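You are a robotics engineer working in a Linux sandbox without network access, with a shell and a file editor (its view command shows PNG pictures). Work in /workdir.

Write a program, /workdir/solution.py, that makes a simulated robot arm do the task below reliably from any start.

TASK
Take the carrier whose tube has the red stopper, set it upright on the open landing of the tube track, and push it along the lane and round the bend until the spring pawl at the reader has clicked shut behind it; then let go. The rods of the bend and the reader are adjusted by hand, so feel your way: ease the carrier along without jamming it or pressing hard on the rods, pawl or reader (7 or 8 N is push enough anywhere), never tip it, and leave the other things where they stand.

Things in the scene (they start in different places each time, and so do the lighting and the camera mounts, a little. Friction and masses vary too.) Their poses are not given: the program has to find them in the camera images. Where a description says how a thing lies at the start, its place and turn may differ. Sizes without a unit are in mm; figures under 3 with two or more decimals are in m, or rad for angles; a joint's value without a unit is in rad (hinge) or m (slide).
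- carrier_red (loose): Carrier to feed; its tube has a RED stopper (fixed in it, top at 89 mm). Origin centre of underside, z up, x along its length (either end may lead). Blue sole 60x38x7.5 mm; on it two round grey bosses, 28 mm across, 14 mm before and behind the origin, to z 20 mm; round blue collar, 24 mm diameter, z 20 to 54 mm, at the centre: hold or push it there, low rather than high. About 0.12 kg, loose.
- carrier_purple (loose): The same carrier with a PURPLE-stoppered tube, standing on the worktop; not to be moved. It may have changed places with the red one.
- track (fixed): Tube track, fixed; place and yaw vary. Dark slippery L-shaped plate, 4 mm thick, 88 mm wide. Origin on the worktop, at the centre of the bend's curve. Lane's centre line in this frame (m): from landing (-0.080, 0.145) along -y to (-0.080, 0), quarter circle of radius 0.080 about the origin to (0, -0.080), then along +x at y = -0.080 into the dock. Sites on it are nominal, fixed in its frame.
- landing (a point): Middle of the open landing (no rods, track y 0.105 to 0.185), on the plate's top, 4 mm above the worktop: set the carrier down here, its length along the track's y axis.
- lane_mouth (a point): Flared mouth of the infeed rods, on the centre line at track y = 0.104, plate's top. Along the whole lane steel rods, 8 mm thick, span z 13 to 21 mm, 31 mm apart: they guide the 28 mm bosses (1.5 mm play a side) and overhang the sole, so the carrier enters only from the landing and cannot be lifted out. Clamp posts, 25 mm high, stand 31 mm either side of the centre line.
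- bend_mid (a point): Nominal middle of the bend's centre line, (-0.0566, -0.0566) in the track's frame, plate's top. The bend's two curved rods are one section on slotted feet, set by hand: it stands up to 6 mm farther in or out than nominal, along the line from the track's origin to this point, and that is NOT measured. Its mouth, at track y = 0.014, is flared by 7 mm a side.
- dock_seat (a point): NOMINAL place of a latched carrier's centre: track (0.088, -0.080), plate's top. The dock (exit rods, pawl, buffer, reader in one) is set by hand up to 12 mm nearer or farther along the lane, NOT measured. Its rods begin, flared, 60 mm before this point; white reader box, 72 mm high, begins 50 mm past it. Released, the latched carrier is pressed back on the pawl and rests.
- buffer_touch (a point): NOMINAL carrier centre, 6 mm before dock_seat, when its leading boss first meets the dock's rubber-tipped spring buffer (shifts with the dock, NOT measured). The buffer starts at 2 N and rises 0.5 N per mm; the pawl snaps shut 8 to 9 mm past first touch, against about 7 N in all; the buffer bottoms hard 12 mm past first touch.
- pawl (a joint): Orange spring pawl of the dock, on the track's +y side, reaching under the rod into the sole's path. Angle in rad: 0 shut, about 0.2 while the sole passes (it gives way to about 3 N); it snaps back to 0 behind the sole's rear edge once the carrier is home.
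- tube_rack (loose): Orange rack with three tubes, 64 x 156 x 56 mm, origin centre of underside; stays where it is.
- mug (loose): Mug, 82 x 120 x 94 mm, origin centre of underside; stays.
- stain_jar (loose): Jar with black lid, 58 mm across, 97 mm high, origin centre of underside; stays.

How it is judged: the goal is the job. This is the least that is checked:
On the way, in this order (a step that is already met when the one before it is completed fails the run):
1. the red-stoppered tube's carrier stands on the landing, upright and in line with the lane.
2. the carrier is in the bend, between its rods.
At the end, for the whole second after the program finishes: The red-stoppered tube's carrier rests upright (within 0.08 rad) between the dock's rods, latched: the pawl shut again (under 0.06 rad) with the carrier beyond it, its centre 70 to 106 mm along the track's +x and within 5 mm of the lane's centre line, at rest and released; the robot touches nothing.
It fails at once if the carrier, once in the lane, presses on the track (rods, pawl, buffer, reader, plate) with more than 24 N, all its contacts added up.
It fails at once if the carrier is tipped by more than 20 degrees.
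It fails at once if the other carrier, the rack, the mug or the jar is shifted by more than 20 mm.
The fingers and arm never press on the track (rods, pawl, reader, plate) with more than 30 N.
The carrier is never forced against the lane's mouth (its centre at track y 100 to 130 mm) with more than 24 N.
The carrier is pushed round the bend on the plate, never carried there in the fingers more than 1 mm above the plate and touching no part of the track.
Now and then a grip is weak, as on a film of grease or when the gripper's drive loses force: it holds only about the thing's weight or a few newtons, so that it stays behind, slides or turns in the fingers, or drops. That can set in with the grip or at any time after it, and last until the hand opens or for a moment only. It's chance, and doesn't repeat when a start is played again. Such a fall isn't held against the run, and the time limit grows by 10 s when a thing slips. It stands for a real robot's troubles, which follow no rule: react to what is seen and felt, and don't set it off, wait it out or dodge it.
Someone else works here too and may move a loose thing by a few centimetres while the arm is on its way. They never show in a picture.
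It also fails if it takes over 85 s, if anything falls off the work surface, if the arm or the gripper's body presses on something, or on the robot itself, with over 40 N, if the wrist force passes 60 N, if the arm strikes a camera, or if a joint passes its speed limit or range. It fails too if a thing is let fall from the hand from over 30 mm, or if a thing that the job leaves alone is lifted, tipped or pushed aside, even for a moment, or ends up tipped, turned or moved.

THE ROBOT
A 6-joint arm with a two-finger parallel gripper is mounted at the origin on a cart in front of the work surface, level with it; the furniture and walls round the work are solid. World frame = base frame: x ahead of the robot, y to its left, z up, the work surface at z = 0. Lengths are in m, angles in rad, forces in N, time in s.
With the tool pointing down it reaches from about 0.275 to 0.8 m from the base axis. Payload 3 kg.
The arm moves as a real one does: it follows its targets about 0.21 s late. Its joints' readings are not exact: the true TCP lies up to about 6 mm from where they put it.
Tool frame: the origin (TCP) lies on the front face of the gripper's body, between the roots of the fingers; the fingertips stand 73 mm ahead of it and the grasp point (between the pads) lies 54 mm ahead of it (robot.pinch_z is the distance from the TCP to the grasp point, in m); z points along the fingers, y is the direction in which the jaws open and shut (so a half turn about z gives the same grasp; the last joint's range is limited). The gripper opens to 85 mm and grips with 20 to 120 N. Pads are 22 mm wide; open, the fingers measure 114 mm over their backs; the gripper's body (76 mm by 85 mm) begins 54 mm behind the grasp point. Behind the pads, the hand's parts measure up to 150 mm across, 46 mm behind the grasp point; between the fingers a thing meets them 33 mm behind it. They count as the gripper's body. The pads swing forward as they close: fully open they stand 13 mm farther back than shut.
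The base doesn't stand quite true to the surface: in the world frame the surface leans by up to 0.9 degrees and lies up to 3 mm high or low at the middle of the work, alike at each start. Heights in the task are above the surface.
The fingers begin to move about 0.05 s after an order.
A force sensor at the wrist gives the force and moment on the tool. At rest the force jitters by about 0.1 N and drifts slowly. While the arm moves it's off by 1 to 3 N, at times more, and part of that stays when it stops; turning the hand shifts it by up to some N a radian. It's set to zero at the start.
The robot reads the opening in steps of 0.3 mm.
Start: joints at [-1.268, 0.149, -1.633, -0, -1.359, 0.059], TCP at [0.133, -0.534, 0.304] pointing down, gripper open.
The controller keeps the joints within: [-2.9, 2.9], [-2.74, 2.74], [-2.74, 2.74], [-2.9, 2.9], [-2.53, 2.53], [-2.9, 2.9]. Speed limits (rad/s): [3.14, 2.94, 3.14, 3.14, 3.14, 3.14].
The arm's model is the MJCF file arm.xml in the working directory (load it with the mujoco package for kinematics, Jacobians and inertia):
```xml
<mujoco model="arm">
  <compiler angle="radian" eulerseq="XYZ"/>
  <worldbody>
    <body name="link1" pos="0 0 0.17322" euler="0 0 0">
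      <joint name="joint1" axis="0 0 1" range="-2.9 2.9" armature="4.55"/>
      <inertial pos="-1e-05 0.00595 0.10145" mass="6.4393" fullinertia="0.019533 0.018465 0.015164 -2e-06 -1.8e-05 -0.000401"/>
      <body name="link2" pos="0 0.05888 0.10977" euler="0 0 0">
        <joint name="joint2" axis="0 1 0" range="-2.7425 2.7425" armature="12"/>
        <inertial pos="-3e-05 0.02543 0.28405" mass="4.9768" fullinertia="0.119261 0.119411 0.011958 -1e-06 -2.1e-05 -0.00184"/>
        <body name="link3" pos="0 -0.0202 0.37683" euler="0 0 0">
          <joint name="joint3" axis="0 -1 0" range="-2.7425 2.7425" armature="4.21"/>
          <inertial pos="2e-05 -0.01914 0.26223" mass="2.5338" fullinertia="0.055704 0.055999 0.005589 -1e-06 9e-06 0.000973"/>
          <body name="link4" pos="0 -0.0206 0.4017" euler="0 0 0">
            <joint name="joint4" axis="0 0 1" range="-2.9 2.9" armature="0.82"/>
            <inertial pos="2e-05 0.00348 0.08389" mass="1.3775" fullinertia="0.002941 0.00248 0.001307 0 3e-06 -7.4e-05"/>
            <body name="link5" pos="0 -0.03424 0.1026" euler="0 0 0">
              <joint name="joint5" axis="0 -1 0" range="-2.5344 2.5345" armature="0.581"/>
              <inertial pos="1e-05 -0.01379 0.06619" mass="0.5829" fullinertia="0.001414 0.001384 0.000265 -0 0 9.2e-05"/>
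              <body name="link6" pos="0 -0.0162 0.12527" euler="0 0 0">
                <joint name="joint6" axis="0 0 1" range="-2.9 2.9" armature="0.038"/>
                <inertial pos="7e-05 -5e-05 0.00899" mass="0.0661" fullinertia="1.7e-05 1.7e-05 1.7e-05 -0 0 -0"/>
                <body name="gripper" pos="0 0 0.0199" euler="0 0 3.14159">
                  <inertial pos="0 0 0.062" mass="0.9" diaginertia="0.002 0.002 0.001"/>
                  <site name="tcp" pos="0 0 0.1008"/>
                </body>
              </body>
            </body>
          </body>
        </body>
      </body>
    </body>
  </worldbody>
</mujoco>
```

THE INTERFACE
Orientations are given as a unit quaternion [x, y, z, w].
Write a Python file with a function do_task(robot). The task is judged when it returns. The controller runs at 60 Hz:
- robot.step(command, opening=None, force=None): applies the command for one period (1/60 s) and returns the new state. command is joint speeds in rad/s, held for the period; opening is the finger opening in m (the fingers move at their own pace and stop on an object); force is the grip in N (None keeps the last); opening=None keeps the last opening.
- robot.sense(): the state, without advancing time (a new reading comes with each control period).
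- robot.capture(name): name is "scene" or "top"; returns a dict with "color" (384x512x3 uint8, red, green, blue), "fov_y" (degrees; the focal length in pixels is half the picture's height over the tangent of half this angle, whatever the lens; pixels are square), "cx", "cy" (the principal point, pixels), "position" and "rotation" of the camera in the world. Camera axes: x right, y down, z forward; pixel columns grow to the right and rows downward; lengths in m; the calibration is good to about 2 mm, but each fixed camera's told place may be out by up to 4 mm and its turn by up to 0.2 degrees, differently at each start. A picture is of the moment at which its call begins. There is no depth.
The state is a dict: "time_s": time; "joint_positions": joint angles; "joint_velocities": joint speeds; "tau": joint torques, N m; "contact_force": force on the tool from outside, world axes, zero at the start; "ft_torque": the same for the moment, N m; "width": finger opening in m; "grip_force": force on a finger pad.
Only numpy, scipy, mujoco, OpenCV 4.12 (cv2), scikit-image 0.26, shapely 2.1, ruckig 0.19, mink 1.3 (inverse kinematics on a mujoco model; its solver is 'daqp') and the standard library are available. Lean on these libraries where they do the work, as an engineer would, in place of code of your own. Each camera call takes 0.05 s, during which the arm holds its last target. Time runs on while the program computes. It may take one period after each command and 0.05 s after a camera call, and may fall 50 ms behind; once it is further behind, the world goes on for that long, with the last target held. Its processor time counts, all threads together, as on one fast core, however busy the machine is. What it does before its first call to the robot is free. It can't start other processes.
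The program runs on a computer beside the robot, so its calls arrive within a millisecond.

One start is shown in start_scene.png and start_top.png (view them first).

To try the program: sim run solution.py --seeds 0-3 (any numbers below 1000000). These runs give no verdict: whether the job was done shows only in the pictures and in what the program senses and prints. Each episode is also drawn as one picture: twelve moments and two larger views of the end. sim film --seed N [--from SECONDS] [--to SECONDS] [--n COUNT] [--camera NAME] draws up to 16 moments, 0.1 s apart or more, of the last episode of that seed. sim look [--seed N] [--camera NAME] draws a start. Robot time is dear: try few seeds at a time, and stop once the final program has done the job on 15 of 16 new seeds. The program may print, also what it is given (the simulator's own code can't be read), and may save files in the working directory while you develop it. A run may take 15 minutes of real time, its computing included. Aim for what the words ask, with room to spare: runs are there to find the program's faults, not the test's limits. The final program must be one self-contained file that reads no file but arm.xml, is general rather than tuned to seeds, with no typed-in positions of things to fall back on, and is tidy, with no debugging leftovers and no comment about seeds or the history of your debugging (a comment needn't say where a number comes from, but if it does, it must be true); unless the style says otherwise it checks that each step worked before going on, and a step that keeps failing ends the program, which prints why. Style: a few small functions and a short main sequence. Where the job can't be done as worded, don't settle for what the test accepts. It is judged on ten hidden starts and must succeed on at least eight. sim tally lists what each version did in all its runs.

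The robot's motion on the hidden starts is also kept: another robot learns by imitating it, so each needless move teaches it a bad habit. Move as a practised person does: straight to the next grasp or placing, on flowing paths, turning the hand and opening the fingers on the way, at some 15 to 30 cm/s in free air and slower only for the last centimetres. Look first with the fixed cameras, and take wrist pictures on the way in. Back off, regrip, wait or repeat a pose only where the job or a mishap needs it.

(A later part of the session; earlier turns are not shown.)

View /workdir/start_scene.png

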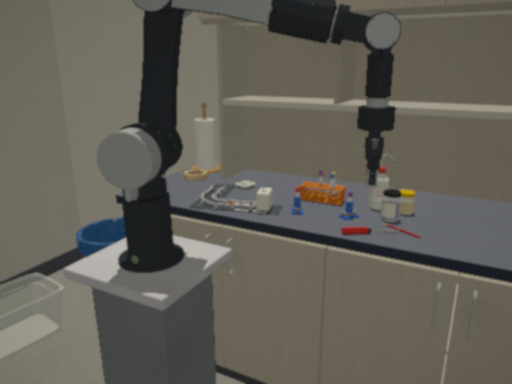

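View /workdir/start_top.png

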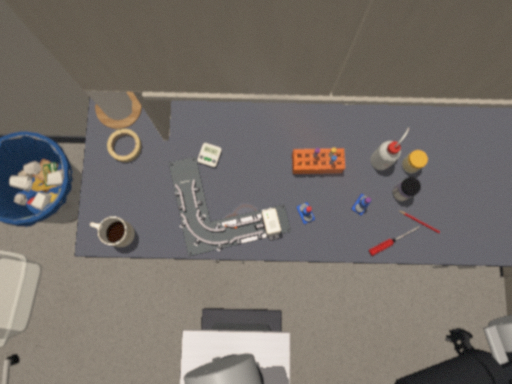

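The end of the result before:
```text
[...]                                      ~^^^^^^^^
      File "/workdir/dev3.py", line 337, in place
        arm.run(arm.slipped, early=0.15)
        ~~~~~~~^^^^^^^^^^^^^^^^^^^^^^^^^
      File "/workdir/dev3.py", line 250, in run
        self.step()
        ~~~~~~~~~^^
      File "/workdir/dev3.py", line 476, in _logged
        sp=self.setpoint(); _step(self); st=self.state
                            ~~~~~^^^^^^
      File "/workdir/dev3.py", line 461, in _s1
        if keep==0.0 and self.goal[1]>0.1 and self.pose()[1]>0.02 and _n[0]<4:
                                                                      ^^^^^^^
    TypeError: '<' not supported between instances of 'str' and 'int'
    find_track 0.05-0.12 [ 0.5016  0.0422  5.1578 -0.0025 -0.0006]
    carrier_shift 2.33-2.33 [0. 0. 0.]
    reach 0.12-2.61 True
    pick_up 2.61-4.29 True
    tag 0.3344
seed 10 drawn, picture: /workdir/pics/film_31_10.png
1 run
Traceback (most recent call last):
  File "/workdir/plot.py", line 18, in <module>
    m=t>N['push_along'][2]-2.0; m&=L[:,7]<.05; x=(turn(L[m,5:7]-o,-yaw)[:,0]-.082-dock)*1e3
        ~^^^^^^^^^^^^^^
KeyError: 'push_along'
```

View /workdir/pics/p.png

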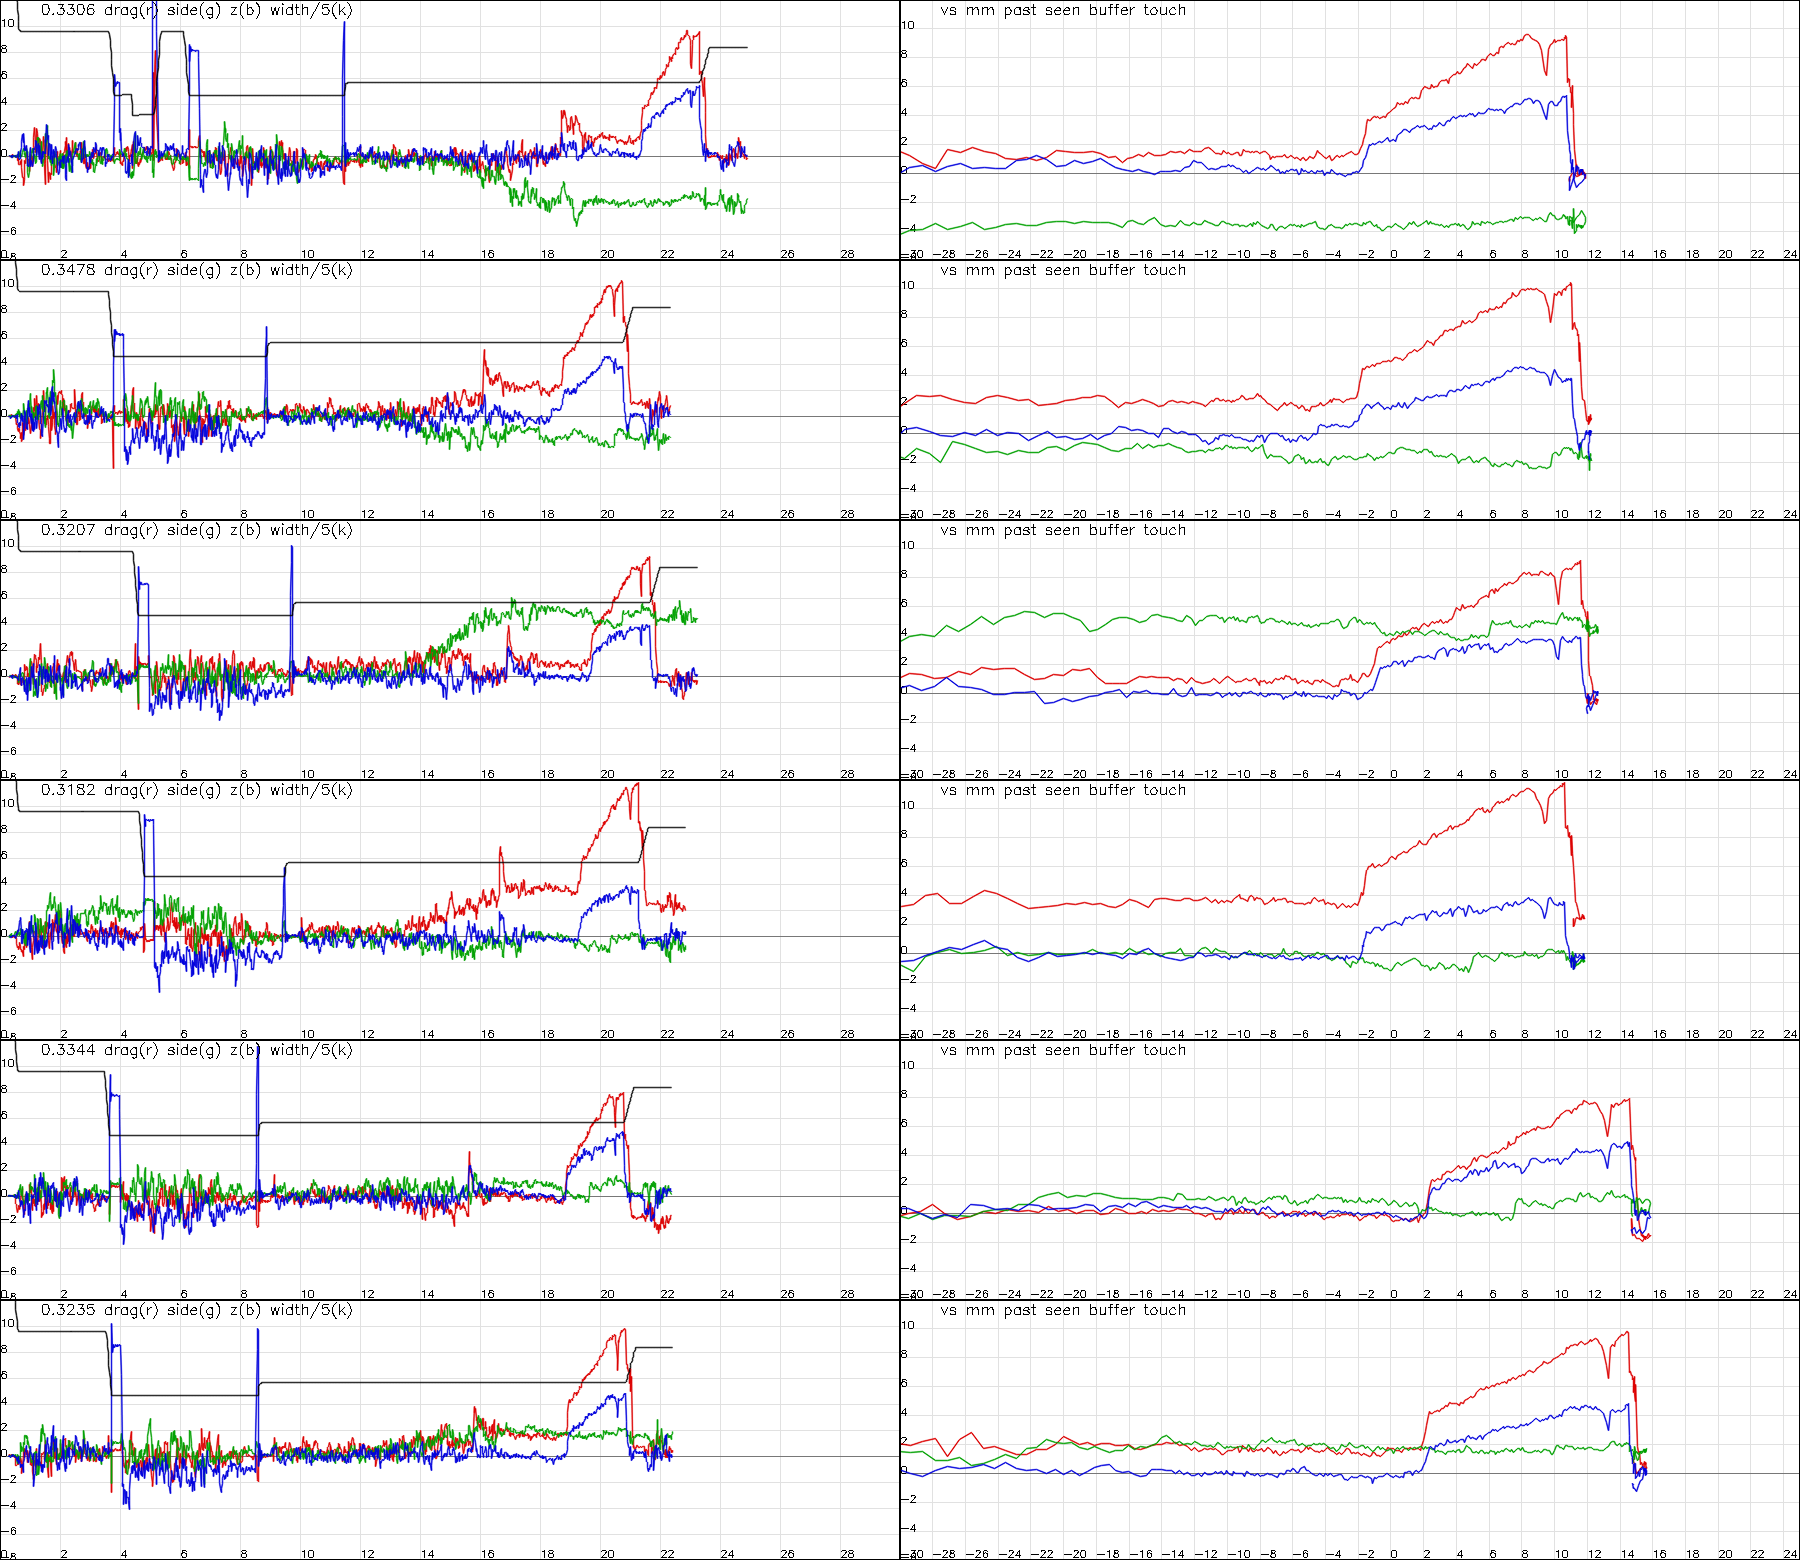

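```bash
cd /workdir; sed -i 's/_n\b/_cnt/g' devcheck.py; cat solution.py devcheck.py devtail.py > dev3.py; sim run dev3.py --seeds 10| grep -v "fit_"; python plot.py 0.3478 0.3344
```

```text
seed 10: ran (25.89 s, 0.12 s of it while the program computed)
  peaks (forces smoothed over 0.04 s; joint_speed as a share of its limit): {'wrist_N': 17.17, 'joint_speed': 0.21}
  printed:
    find_track 0.05-0.12 [ 0.5016  0.0422  5.1578 -0.0025 -0.0006]
    carrier_shift 2.33-2.33 [0. 0. 0.]
    reach 0.12-2.61 True
    pick_up 2.61-4.29 True
    The carrier slipped on the way.
    set_down 8.38-9.41 True
    place 4.29-11.12 True
    push_along 11.12-19.18 None
    latch 19.18-23.41 None
    The carrier is latched at the reader.
    tag 0.3344
seed 10 drawn, picture: /workdir/pics/film_32_10.png
1 run
```

View /workdir/pics/p.png

View /workdir/pics/film_32_10.png

```bash
cd /workdir; cat solution.py; awk 'length>120' solution.py
```

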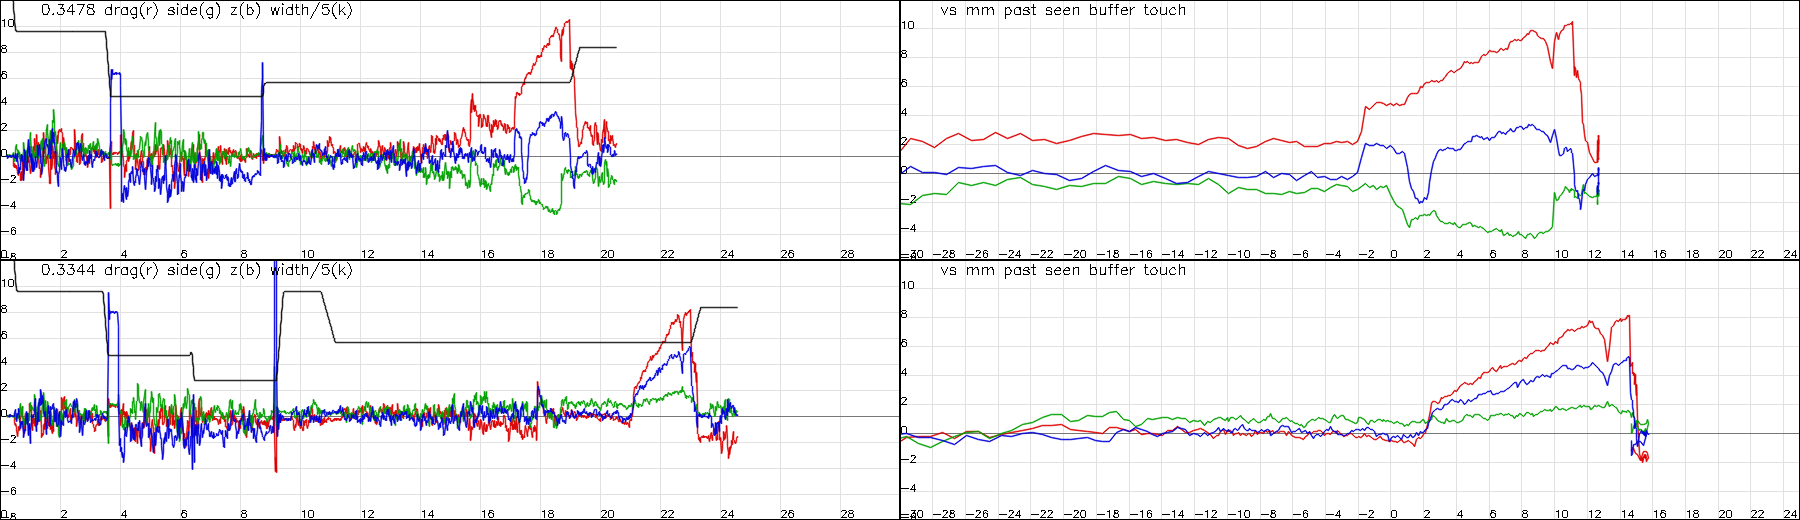

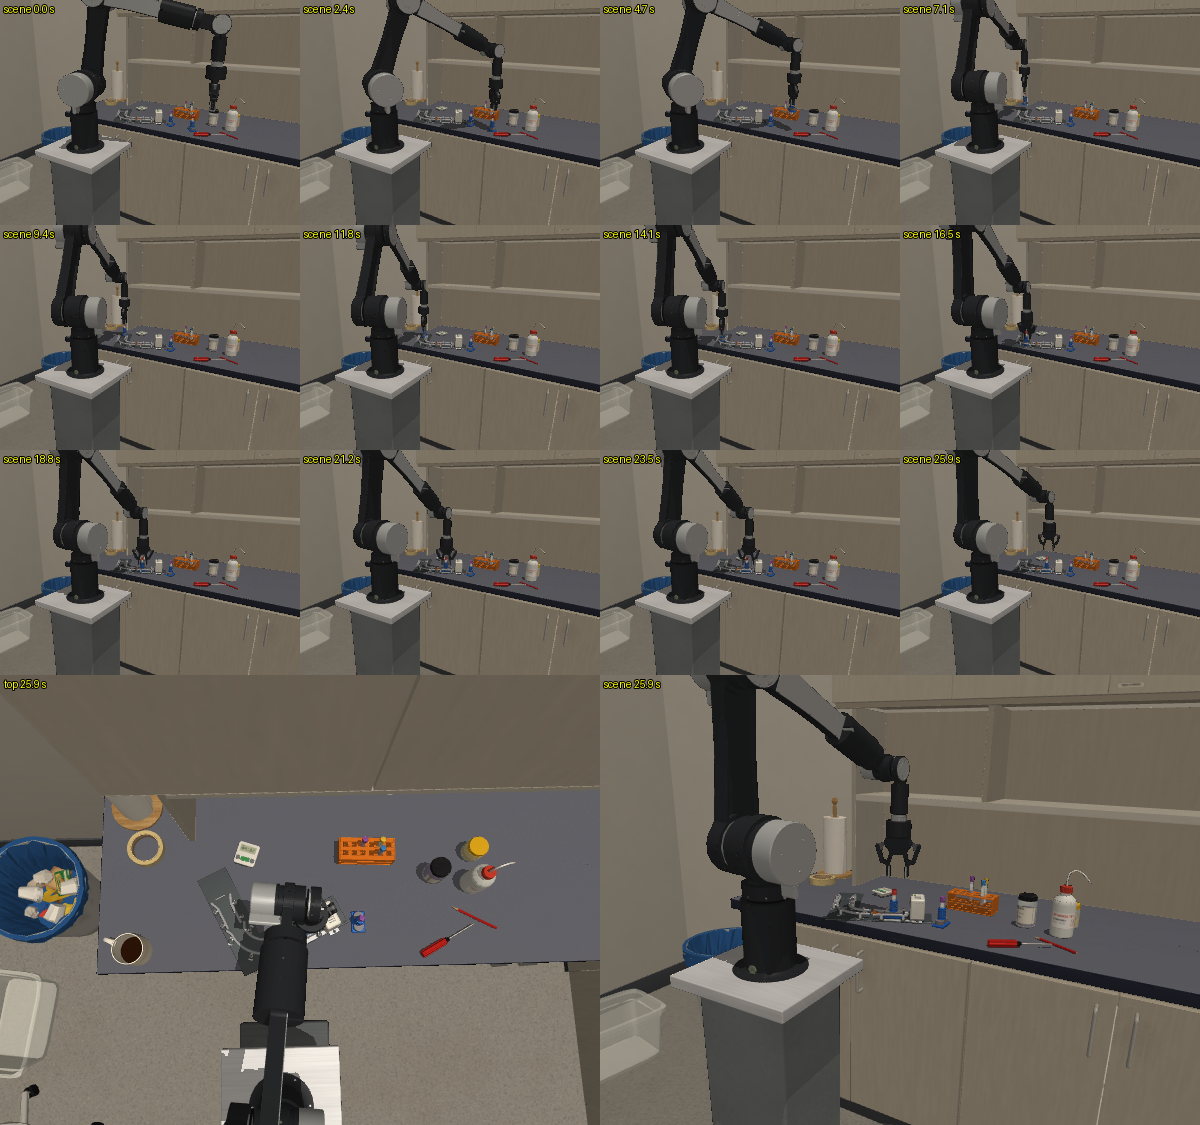

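```text
"""Feed the red-stoppered carrier along the tube track until the pawl has latched it.

The hand grips the collar low, sets the carrier on the landing and loosens its fingers, so
that the rear pad pushes and the rods steer. A pose is (x, y, z, yaw): the point between the
fingertips and the heading of the line along which the jaws open. Units are m, rad, N and s.
"""
from collections import deque, namedtuple

import cv2
import mink
import mujoco
import numpy as np
from ruckig import InputParameter, Ruckig, Trajectory
from scipy.ndimage import gaussian_filter1d, map_coordinates
from scipy.optimize import minimize
from scipy.spatial.transform import Rotation

DT, LAG, TCP_TO_TIP = 1 / 60, 0.21, 0.073
TRAVEL_SPEED, DOWN_SPEED, LANE_SPEED, LATCH_SPEED = 0.26, 0.12, 0.045, 0.007
OPEN, RELEASED, LOOSE, ON_COLLAR, EMPTY = 0.048, 0.042, 0.028, 0.020, 0.006  # gaps between the pads
GRIP_FORCE = 25
GRIP_Z, COLLAR_Z, CLEAR_Z, CARRY_Z = 0.032, 0.054, 0.112, 0.155  # fingertips above what the carrier stands on
PLATE_Z, ROD_Z, READER_Z, STOPPER_Z = 0.004, 0.018, 0.072, 0.085
BEND_R, LANDING_Y, BUFFER_X, READER_X = 0.080, 0.143, 0.082, 0.138
CAMERA_TO_ARM = np.array([0.0013, 0.0015, 0])  # mean offset, measured by placing a carrier and looking
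TRIES = 4

Track = namedtuple("Track", "origin yaw bend dock")


class Failure(Exception):
    """A step that cannot be made to work."""


def surface(xy):
    """Height of the worktop in the base frame, a plane through three fingertip touches."""
    return 0.0085 - np.asarray(xy)[..., :2] @ [0.0119, 0.0059]


def above(xy, height, yaw):
    return np.array([xy[0], xy[1], surface(xy) + height, yaw])


def turn(xy, yaw):
    c, s = np.cos(yaw), np.sin(yaw)
    return np.asarray(xy) @ np.array([[c, s], [-s, c]])


def nearest(yaw, reference):
    """The heading, give or take half turns, that lies closest to the reference."""
    return reference + (yaw - reference + np.pi / 2) % np.pi - np.pi / 2


def maximise(score, start, steps):
    """Simplex search from a start, down to a twentieth of the first steps; returns place and score."""
    options = dict(initial_simplex=np.eye(len(start) + 1)[:, 1:], xatol=0.05, fatol=1e-3)
    fit = minimize(lambda u: -score(start + u * steps), 0 * start, method="Nelder-Mead", options=options)
    return start + fit.x * steps, -fit.fun


# ---------------------------------------------------------------- seeing

class View:
    """A picture with its camera; points are given by xy and their height above the worktop."""

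    def __init__(self, shot):
        self.rgb = shot["color"].astype(np.float32)
        self.origin = shot["position"] + CAMERA_TO_ARM
        self.axes = Rotation.from_quat(shot["rotation"]).as_matrix()
        self.focal = len(self.rgb) / 2 / np.tan(np.radians(shot["fov_y"]) / 2)
        self.centre = np.array([shot["cx"], shot["cy"]])
        r, g, b = cv2.split(self.rgb)
        self.grey = (r + g + b) / 3 + 10
        self.red, self.blue = (r - np.maximum(g, b)) / self.grey, (b - (r + g) / 2) / self.grey

    def pixel(self, xy, height):
        p = (np.concatenate([xy, (surface(xy) + height)[..., None]], -1) - self.origin) @ self.axes
        return self.focal * p[..., :2] / p[..., 2:] + self.centre

    def place(self, pixel, height):
        ray, xy = self.axes @ np.append((pixel - self.centre) / self.focal, 1), self.origin[:2]
        for _ in range(3):
            xy = self.origin[:2] + ray[:2] * (surface(xy) + height - self.origin[2]) / ray[2]
        return xy

    def sample(self, image, xy, height):
        return map_coordinates(image, np.moveaxis(self.pixel(xy, height), -1, 0)[::-1], order=1)


def lane_edges(bend, offset):
    """Points of the track's frame that lie `offset` to either side of the lane's centre line."""
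    y, x = np.arange(0.024, 0.1, 0.003), np.arange(0.066, 0.116, 0.003)
    angle, flare = np.radians(np.arange(188, 272, 2.5)), 0.38 * np.maximum(y - 0.080, 0)
    return np.vstack([part for side in (-1, 1) for part in (
        np.c_[side * (offset + flare) - BEND_R, y],
        np.c_[np.cos(angle), np.sin(angle)] * (BEND_R + side * offset) - bend / np.sqrt(2),
        np.c_[x, np.full_like(x, side * offset - BEND_R)])])


def find_track(view):
    """Match the bright rods in the top view, then read the dock's shift off the reader's edge."""
    light = cv2.GaussianBlur(np.log(view.rgb.min(2) + 20), (0, 0), 0.5)
    ridges = np.clip(light - cv2.GaussianBlur(light, (0, 0), 2.5), -0.1, 0.1)
    cell, half, guesses = 0.004, 42, []
    grid = np.moveaxis(np.mgrid[0.15:0.95:cell, -0.65:0.65:cell], 0, -1)
    plan = view.sample(ridges, grid, ROD_Z)
    for yaw in np.radians(np.arange(0, 360, 4)):
        rods = np.zeros((2 * half + 1,) * 2, np.float32)
        rods[tuple(np.round(turn(lane_edges(0, 0.0195), yaw) / cell + half).astype(int).T)] = 1
        match = cv2.matchTemplate(plan, cv2.GaussianBlur(rods / rods.sum(), (0, 0), 1), cv2.TM_CCORR)
        _, score, _, (j, i) = cv2.minMaxLoc(match)
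        guesses.append((score, *grid[i + half, j + half], yaw, 0))

    def rod_contrast(p):
        rods, floor = (view.sample(light, turn(lane_edges(p[3], offset), p[2]) + p[:2], ROD_Z)
                       for offset in (0.018, 0.013))
        return np.mean(rods - floor)

    (x, y, yaw, bend), contrast = maximise(rod_contrast, np.array(max(guesses)[1:]), [0.003, 0.003, 0.03, 0.003])
    if contrast < 0.1:
        raise Failure("the track is not to be seen")
    shifts = np.arange(-0.016, 0.016, 0.0002)
    edge = np.stack(np.broadcast_arrays(READER_X + shifts[:, None], np.linspace(-0.105, -0.055, 12)), -1)
    lid, gap = (view.sample(view.grey, turn(edge + [d, 0], yaw) + [x, y], READER_Z) for d in (0.003, -0.003))
    return Track(np.array([x, y]), yaw, bend, shifts[np.argmax((lid - gap).mean(1))])


RING = np.array([turn([1, 0], a) for a in np.arange(16) * np.pi / 8])
SOLE = np.tile([[0.030, 0.019], [0.030, -0.019], [-0.030, -0.019], [-0.030, 0.019]], (4, 1))
OUTLINES = np.array([SOLE, 0.014 * (RING + [1, 0]), 0.014 * (RING - [1, 0]), 0.012 * RING, 0.008 * RING])
SPANS = np.array([[0, 0.0075], [0.0075, 0.020], [0.0075, 0.020], [0.020, 0.054], [0.054, 0.089]])
BLUE = (255, 0, 0, 255, 0)  # sole, two bosses, collar, tube


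def carrier_match(view, carrier, size=30, fine=6):
    """Correlation of the picture's blue with the blue of a carrier drawn at (x, y, yaw)."""
    u, v = corner = np.round(view.pixel(carrier[:2], 0.025)).astype(int) - size // 2
    seen = view.blue[max(v, 0):v + size, max(u, 0):u + size]
    if seen.shape != (size, size):
        return 0.0
    xy = np.tile(turn(OUTLINES, carrier[2]) + carrier[:2], (1, 2, 1))
    parts = (view.pixel(xy, SPANS.repeat(len(RING), 1)) - corner + 0.5) * fine - 0.5
    drawn = np.zeros((size * fine,) * 2, np.uint8)
    for part, shade in zip(np.int32(parts * 16), BLUE):
        cv2.fillConvexPoly(drawn, cv2.convexHull(part), shade, shift=4)
    drawn = cv2.GaussianBlur(cv2.resize(np.float32(drawn), (size, size), interpolation=cv2.INTER_AREA), (0, 0), 0.8)
    return cv2.matchTemplate(np.maximum(seen - np.median(seen), 0), drawn, cv2.TM_CCOEFF_NORMED).item()


def fit_carrier(view, guesses):
    """Refine the best of the guesses; returns (x, y, yaw) and how well it matches."""
    start = max(guesses, key=lambda guess: carrier_match(view, guess))
    return maximise(lambda p: carrier_match(view, p), np.array(start), [0.004, 0.004, 0.2])


def find_carrier(view):
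    """The upright carrier under one of the stopper-sized red spots of the top view."""
    _, _, stats, centres = cv2.connectedComponentsWithStats(np.uint8(view.red > 0.4))
    spots = [view.place(c, STOPPER_Z) for c, area in zip(centres, stats[:, cv2.CC_STAT_AREA]) if 8 < area < 60]
    if spots:
        carrier, match = fit_carrier(view, [np.append(xy, k * np.pi / 9) for xy in spots for k in range(9)])
        if match > 0.75:
            return carrier
    raise Failure("no upright carrier with a red stopper is to be seen")


def carrier_shift(view, old, old_match):
    """How far the carrier has moved since its earlier fit in this camera; None if that is unclear."""
    if carrier_match(view, old) > old_match - 0.06:
        return np.zeros(3)
    new, match = fit_carrier(view, [old + [*(reach * way), 0] for reach in (0.01, 0.025, 0.04) for way in RING])
    red = view.sample(view.red, new[None, :2], STOPPER_Z - 0.003).item() > 0.4
    return new - old if red and min(old_match, match) > 0.85 else None


# ---------------------------------------------------------------- moving

class Arm:
    """Moves the hand, pointing down, by straight strokes that overlap into flowing paths."""

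    def __init__(self, robot):
        model = mujoco.MjModel.from_xml_path("arm.xml")
        self.robot, self.state, self.opening = robot, robot.sense(), None
        self.target, self.actual = (mink.Configuration(model, self.state["joint_positions"]) for _ in range(2))
        self.task = mink.FrameTask("tcp", "site", position_cost=1.0, orientation_cost=0.3)
        self.limits = [mink.ConfigurationLimit(model, min_distance_from_limits=0.05),
                       mink.VelocityLimit(model, {f"joint{k}": 2.4 for k in range(1, 7)})]
        self.forces = deque([self.state["contact_force"]], maxlen=15)
        self.goal, self.strokes = self.pose(), []

    def pose(self):
        self.actual.update(self.state["joint_positions"])
        tcp = self.actual.get_transform_frame_to_world("tcp", "site").as_matrix()
        return np.append(tcp[:3, 3] + TCP_TO_TIP * tcp[:3, 2], np.arctan2(tcp[1, 1], tcp[0, 1]))

    def force(self, periods=3):
        return np.mean(list(self.forces)[-periods:], 0)

    def weak(self):
        return self.state["grip_force"] < 0.4 * GRIP_FORCE or self.slipped()

    def slipped(self):
        return self.state["width"] < ON_COLLAR

    def empty(self):
        return self.state["width"] < EMPTY

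    def look(self, camera):
        return View(self.robot.capture(camera))

    def setpoint(self):
        return self.goal - sum(stroke[0] for stroke in self.strokes)

    def aim(self, goal, speed):
        """Add a jerk-limited stroke from the last goal to this one."""
        delta = goal - self.goal
        length = max(np.linalg.norm(delta[:3]), 0.15 * abs(delta[3]), 1e-4)
        ask, plan = InputParameter(1), Trajectory(1)
        ask.target_position, ask.max_velocity, ask.max_acceleration, ask.max_jerk = [length], [speed], [0.8], [5]
        Ruckig(1).calculate(ask, plan)
        self.strokes.append([delta * (1 - plan.at_time(t)[0][0] / length) for t in np.arange(0, plan.duration, DT)])
        self.goal = np.array(goal)

    def aim_height(self, height, speed):
        self.aim(above(self.goal, height, self.goal[3]), speed)

    def aim_across(self, xy, yaw):
        self.aim(np.array([xy[0], xy[1], self.goal[2], yaw]), TRAVEL_SPEED)

    def stop(self, here=False):
        """Drop the strokes; `here` also takes back the lead of the target over the hand."""
        self.goal, self.strokes = self.setpoint(), []
        if here:
            self.goal[:3] = self.pose()[:3]

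    def step(self):
        pose = self.setpoint()
        self.strokes = [stroke[1:] for stroke in self.strokes if len(stroke) > 1]
        c, s = np.cos(pose[3]), np.sin(pose[3])
        down = mink.SO3.from_matrix(np.array([[-s, c, 0], [c, s, 0], [0, 0, -1]]))
        self.task.set_target(mink.SE3.from_rotation_and_translation(down, pose[:3] + [0, 0, TCP_TO_TIP]))
        speeds = mink.solve_ik(self.target, [self.task], DT, "daqp", 1e-6, limits=self.limits)
        self.target.integrate_inplace(speeds, DT)
        self.state = self.robot.step(speeds, self.opening, GRIP_FORCE)
        self.forces.append(self.state["contact_force"])

    def run(self, until=lambda: False, early=0.0, extra=0.0):
        """Step till `early` s before or `extra` s after the strokes end; True if `until` came first."""
        for _ in range(max(map(len, self.strokes), default=0) + round((extra - early) / DT)):
            self.step()
            if until():
                return True
        return False

    def ease_fingers(self, opening):
        for self.opening in np.linspace(self.opening, opening, round(abs(opening - self.opening) / (0.04 * DT))):
            self.step()

    def feel_down(self, threshold, **timing):
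        """Run the strokes, but stop if the hand comes down on something; True if it did."""
        rest = self.force(15)[2]
        met = self.run(lambda: self.force(2)[2] - rest > threshold, **timing)
        if met:
            self.stop(here=True)
        return met


# ---------------------------------------------------------------- the steps of the job

def reach(arm, top, lane_yaw):
    """Bring the fingers over the carrier, in line with it, and check on the way that it is still there."""
    carrier = find_carrier(top)
    carrier[2] = nearest(carrier[2], lane_yaw)
    from_side = fit_carrier(arm.look("scene"), [carrier])
    arm.opening = OPEN
    arm.aim_across(carrier, carrier[2])
    arm.run(early=0.1 + (arm.goal[2] - CLEAR_Z) / DOWN_SPEED)
    arm.aim_height(GRIP_Z + 0.025, DOWN_SPEED)
    arm.run(lambda: arm.setpoint()[2] < surface(carrier) + CLEAR_Z - 0.010)
    shift = carrier_shift(arm.look("scene"), *from_side)
    if shift is None:
        return False
    if shift.any():
        print("The carrier has been moved; following it.")
        arm.stop()
        arm.aim(above(carrier + shift, CLEAR_Z, carrier[2] + shift[2]), 0.15)
        arm.run(early=0.1)
        arm.aim_height(GRIP_Z + 0.025, DOWN_SPEED)
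    return not arm.feel_down(5, early=0.25)


def grip(arm):
    """Finish the way down and close the fingers; True if the collar is between them."""
    arm.aim_height(GRIP_Z, 0.06)
    if arm.feel_down(5, extra=0.12):
        return False
    arm.opening = 0.0
    arm.run(lambda: arm.state["grip_force"] > 0.8 * GRIP_FORCE, extra=0.5)
    return ON_COLLAR < arm.state["width"] < LOOSE


def set_down(arm, floor):
    """Lower the carrier until it stands and loosen the fingers; False if it has dropped out."""
    standing = floor + (COLLAR_Z if arm.slipped() else GRIP_Z)
    arm.aim_height(standing + 0.002, 0.035)
    if not arm.feel_down(6, early=0.05):
        arm.aim_height(standing - 0.004, 0.008)
        arm.feel_down(2.5, extra=LAG)  # a weak grip feels nothing, but the carrier is down by now
    if arm.empty():
        return False
    arm.opening, pause = (OPEN, 0.25) if arm.weak() else (LOOSE, 0.1)
    arm.run(extra=pause)
    return True


def pick_up(arm):
    """Grip and start the lift; if the grip gives way, go down and grip again."""
    for _ in range(TRIES):
        if not grip(arm):
            return False
        arm.aim_height(CARRY_Z, 0.18)
        if not arm.run(arm.weak, early=0.4):
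            return True
        print("The grip gave way on lifting.")
        arm.stop(here=True)
        arm.run(extra=LAG)
        if arm.empty() or not set_down(arm, 0):
            return False
    return False


def place(arm, landing):
    """Carry the carrier over the clutter and stand it on the landing; True if it stands there."""
    arm.aim_across(landing, landing[3])
    if not arm.run(arm.slipped, early=0.7):
        arm.aim_height(PLATE_Z + GRIP_Z + 0.025, DOWN_SPEED)
        arm.run(arm.slipped, early=0.15)
    if arm.slipped():
        print("The carrier slipped on the way.")
        arm.aim_height(max(arm.setpoint()[2] + 0.03, CLEAR_Z), DOWN_SPEED)  # held by the tube, it hangs lower
        if arm.run(arm.empty, early=0.2):
            return False
        arm.aim_height(CLEAR_Z - 0.01, DOWN_SPEED)
        arm.run(arm.empty, early=0.15)
    if arm.empty() or not set_down(arm, PLATE_Z):
        return False
    arm.aim(landing, 0.05)
    if arm.feel_down(5):
        return False
    arm.ease_fingers(LOOSE)
    return True


def look_again(arm):
    """Let go and draw the hand back towards the base, out of the top camera's way."""
    arm.opening = OPEN
    arm.stop()
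    arm.aim_height(0.21, 0.2)
    arm.run(early=0.3)
    arm.aim_across(0.31 * arm.goal[:2] / np.linalg.norm(arm.goal[:2]), arm.goal[3])
    arm.run(extra=LAG)
    return arm.look("top")


def lane_path(track):
    """Poses every millimetre from the landing to just short of the buffer, heading along the lane."""
    angle = np.linspace(np.pi, 1.5 * np.pi, 40)
    bend = BEND_R * np.c_[np.cos(angle), np.sin(angle)] - track.bend / np.sqrt(2)
    corners = np.vstack([[-BEND_R, LANDING_Y + 0.04], [-BEND_R, 0.020], bend, bend[-1] + [0.010, 0],
                         [0.045 + track.dock, -BEND_R], [BUFFER_X + track.dock + 0.04, -BEND_R]])
    along = np.append(0, np.cumsum(np.linalg.norm(np.diff(corners, axis=0), axis=1)))
    line = np.c_[tuple(np.interp(np.arange(0, along[-1], 0.001), along, c) for c in corners.T)]
    xy = turn(gaussian_filter1d(line, 12, axis=0, mode="nearest"), track.yaw) + track.origin
    dx, dy = np.gradient(xy, axis=0).T
    return np.c_[xy, surface(xy) + PLATE_Z + GRIP_Z, np.unwrap(np.arctan2(dy, dx))][40:-49]


def push_along(arm, path, hand_turn):
    """Push the carrier down the lane, giving way sideways to the rods and easing off when it drags."""
    marks = 0.001 * np.arange(len(path))
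    zero, last = arm.force()[:2], path[0]
    lead, speed, aside = 0.0, 0.0, 0.0
    for _ in range(round(25 / DT)):
        reached = np.argmin(np.linalg.norm(path[:, :2] - arm.pose()[:2], axis=1))
        here = path[reached]
        drift = 30 * np.linalg.norm(here[:2] - last[:2]) + 6 * abs(here[3] - last[3])  # only a moving sensor drifts
        zero, last = zero + np.clip(0.15 * (arm.force()[:2] - zero), -drift, drift), here
        ahead, side = turn(arm.force(2)[:2] - zero, -here[3])
        if -ahead > 5.5:
            lead, speed = min(lead, marks[reached]), 0.0
        wanted = min(LANE_SPEED * np.clip((5.5 + ahead) / 3, 0.15, 1), LATCH_SPEED + 2.5 * (marks[-1] - lead))
        speed = min(wanted, speed + 0.15 * DT)
        lead += speed * DT
        aside = np.clip(aside + 0.004 * (side - np.clip(side, -2, 2)) * DT, -0.012, 0.012)
        pose = np.array([np.interp(lead, marks, column) for column in path.T])
        arm.goal = pose + [*turn([0, aside], pose[3]), 0, hand_turn]
        arm.step()
        if lead >= marks[-1]:
            return
    raise Failure("the carrier is stuck in the lane")


def latch(arm, heading):
    """Press the buffer in until the pawl snaps, then open the fingers to feel whether it holds."""
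    way = np.append(turn([1, 0], heading), [0, 0])
    rest, touch, peak = arm.force(15), arm.pose() @ way, 0.0

    def push(periods):
        return (rest - arm.force(periods)) @ way[:3]

    def home():
        nonlocal touch, peak
        if push(4) < 1.2:
            touch, peak = arm.pose() @ way, 0.0
        peak = max(peak, push(4))
        snapped = arm.pose() @ way - touch > 0.009 and push(2) < peak - 1.2
        return snapped or push(2) > 9

    for _ in range(TRIES):
        arm.ease_fingers(LOOSE)
        arm.aim(arm.goal + 0.036 * way, LATCH_SPEED)
        if not arm.run(home):
            raise Failure("no buffer was felt in the dock")
        arm.stop(here=push(2) > 9)
        arm.run(extra=LAG)
        sprung, peak = arm.pose() @ way - touch > 0.008, 0.0
        arm.ease_fingers(RELEASED)
        arm.run(extra=0.1)
        if sprung and push(4) < 1.0:
            return
    raise Failure("the pawl does not hold the carrier")


def feed(arm):
    top = arm.look("top")
    path = lane_path(find_track(top))
    hand_turn = nearest(path[0, 3], arm.goal[3]) - path[0, 3]
    landing = path[0] + [0, 0, 0, hand_turn]
    for _ in range(TRIES):
        if reach(arm, top, landing[3]) and pick_up(arm) and place(arm, landing):
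            break
        top = look_again(arm)
    else:
        raise Failure("the carrier could not be brought to the landing")
    push_along(arm, path, hand_turn)
    latch(arm, path[-1, 3])
    arm.aim_height(CLEAR_Z + 0.015, 0.15)
    arm.run(extra=LAG)


def do_task(robot):
    try:
        feed(Arm(robot))
        print("The carrier is latched at the reader.")
    except Failure as reason:
        print(f"Stopped: {reason}.")
```

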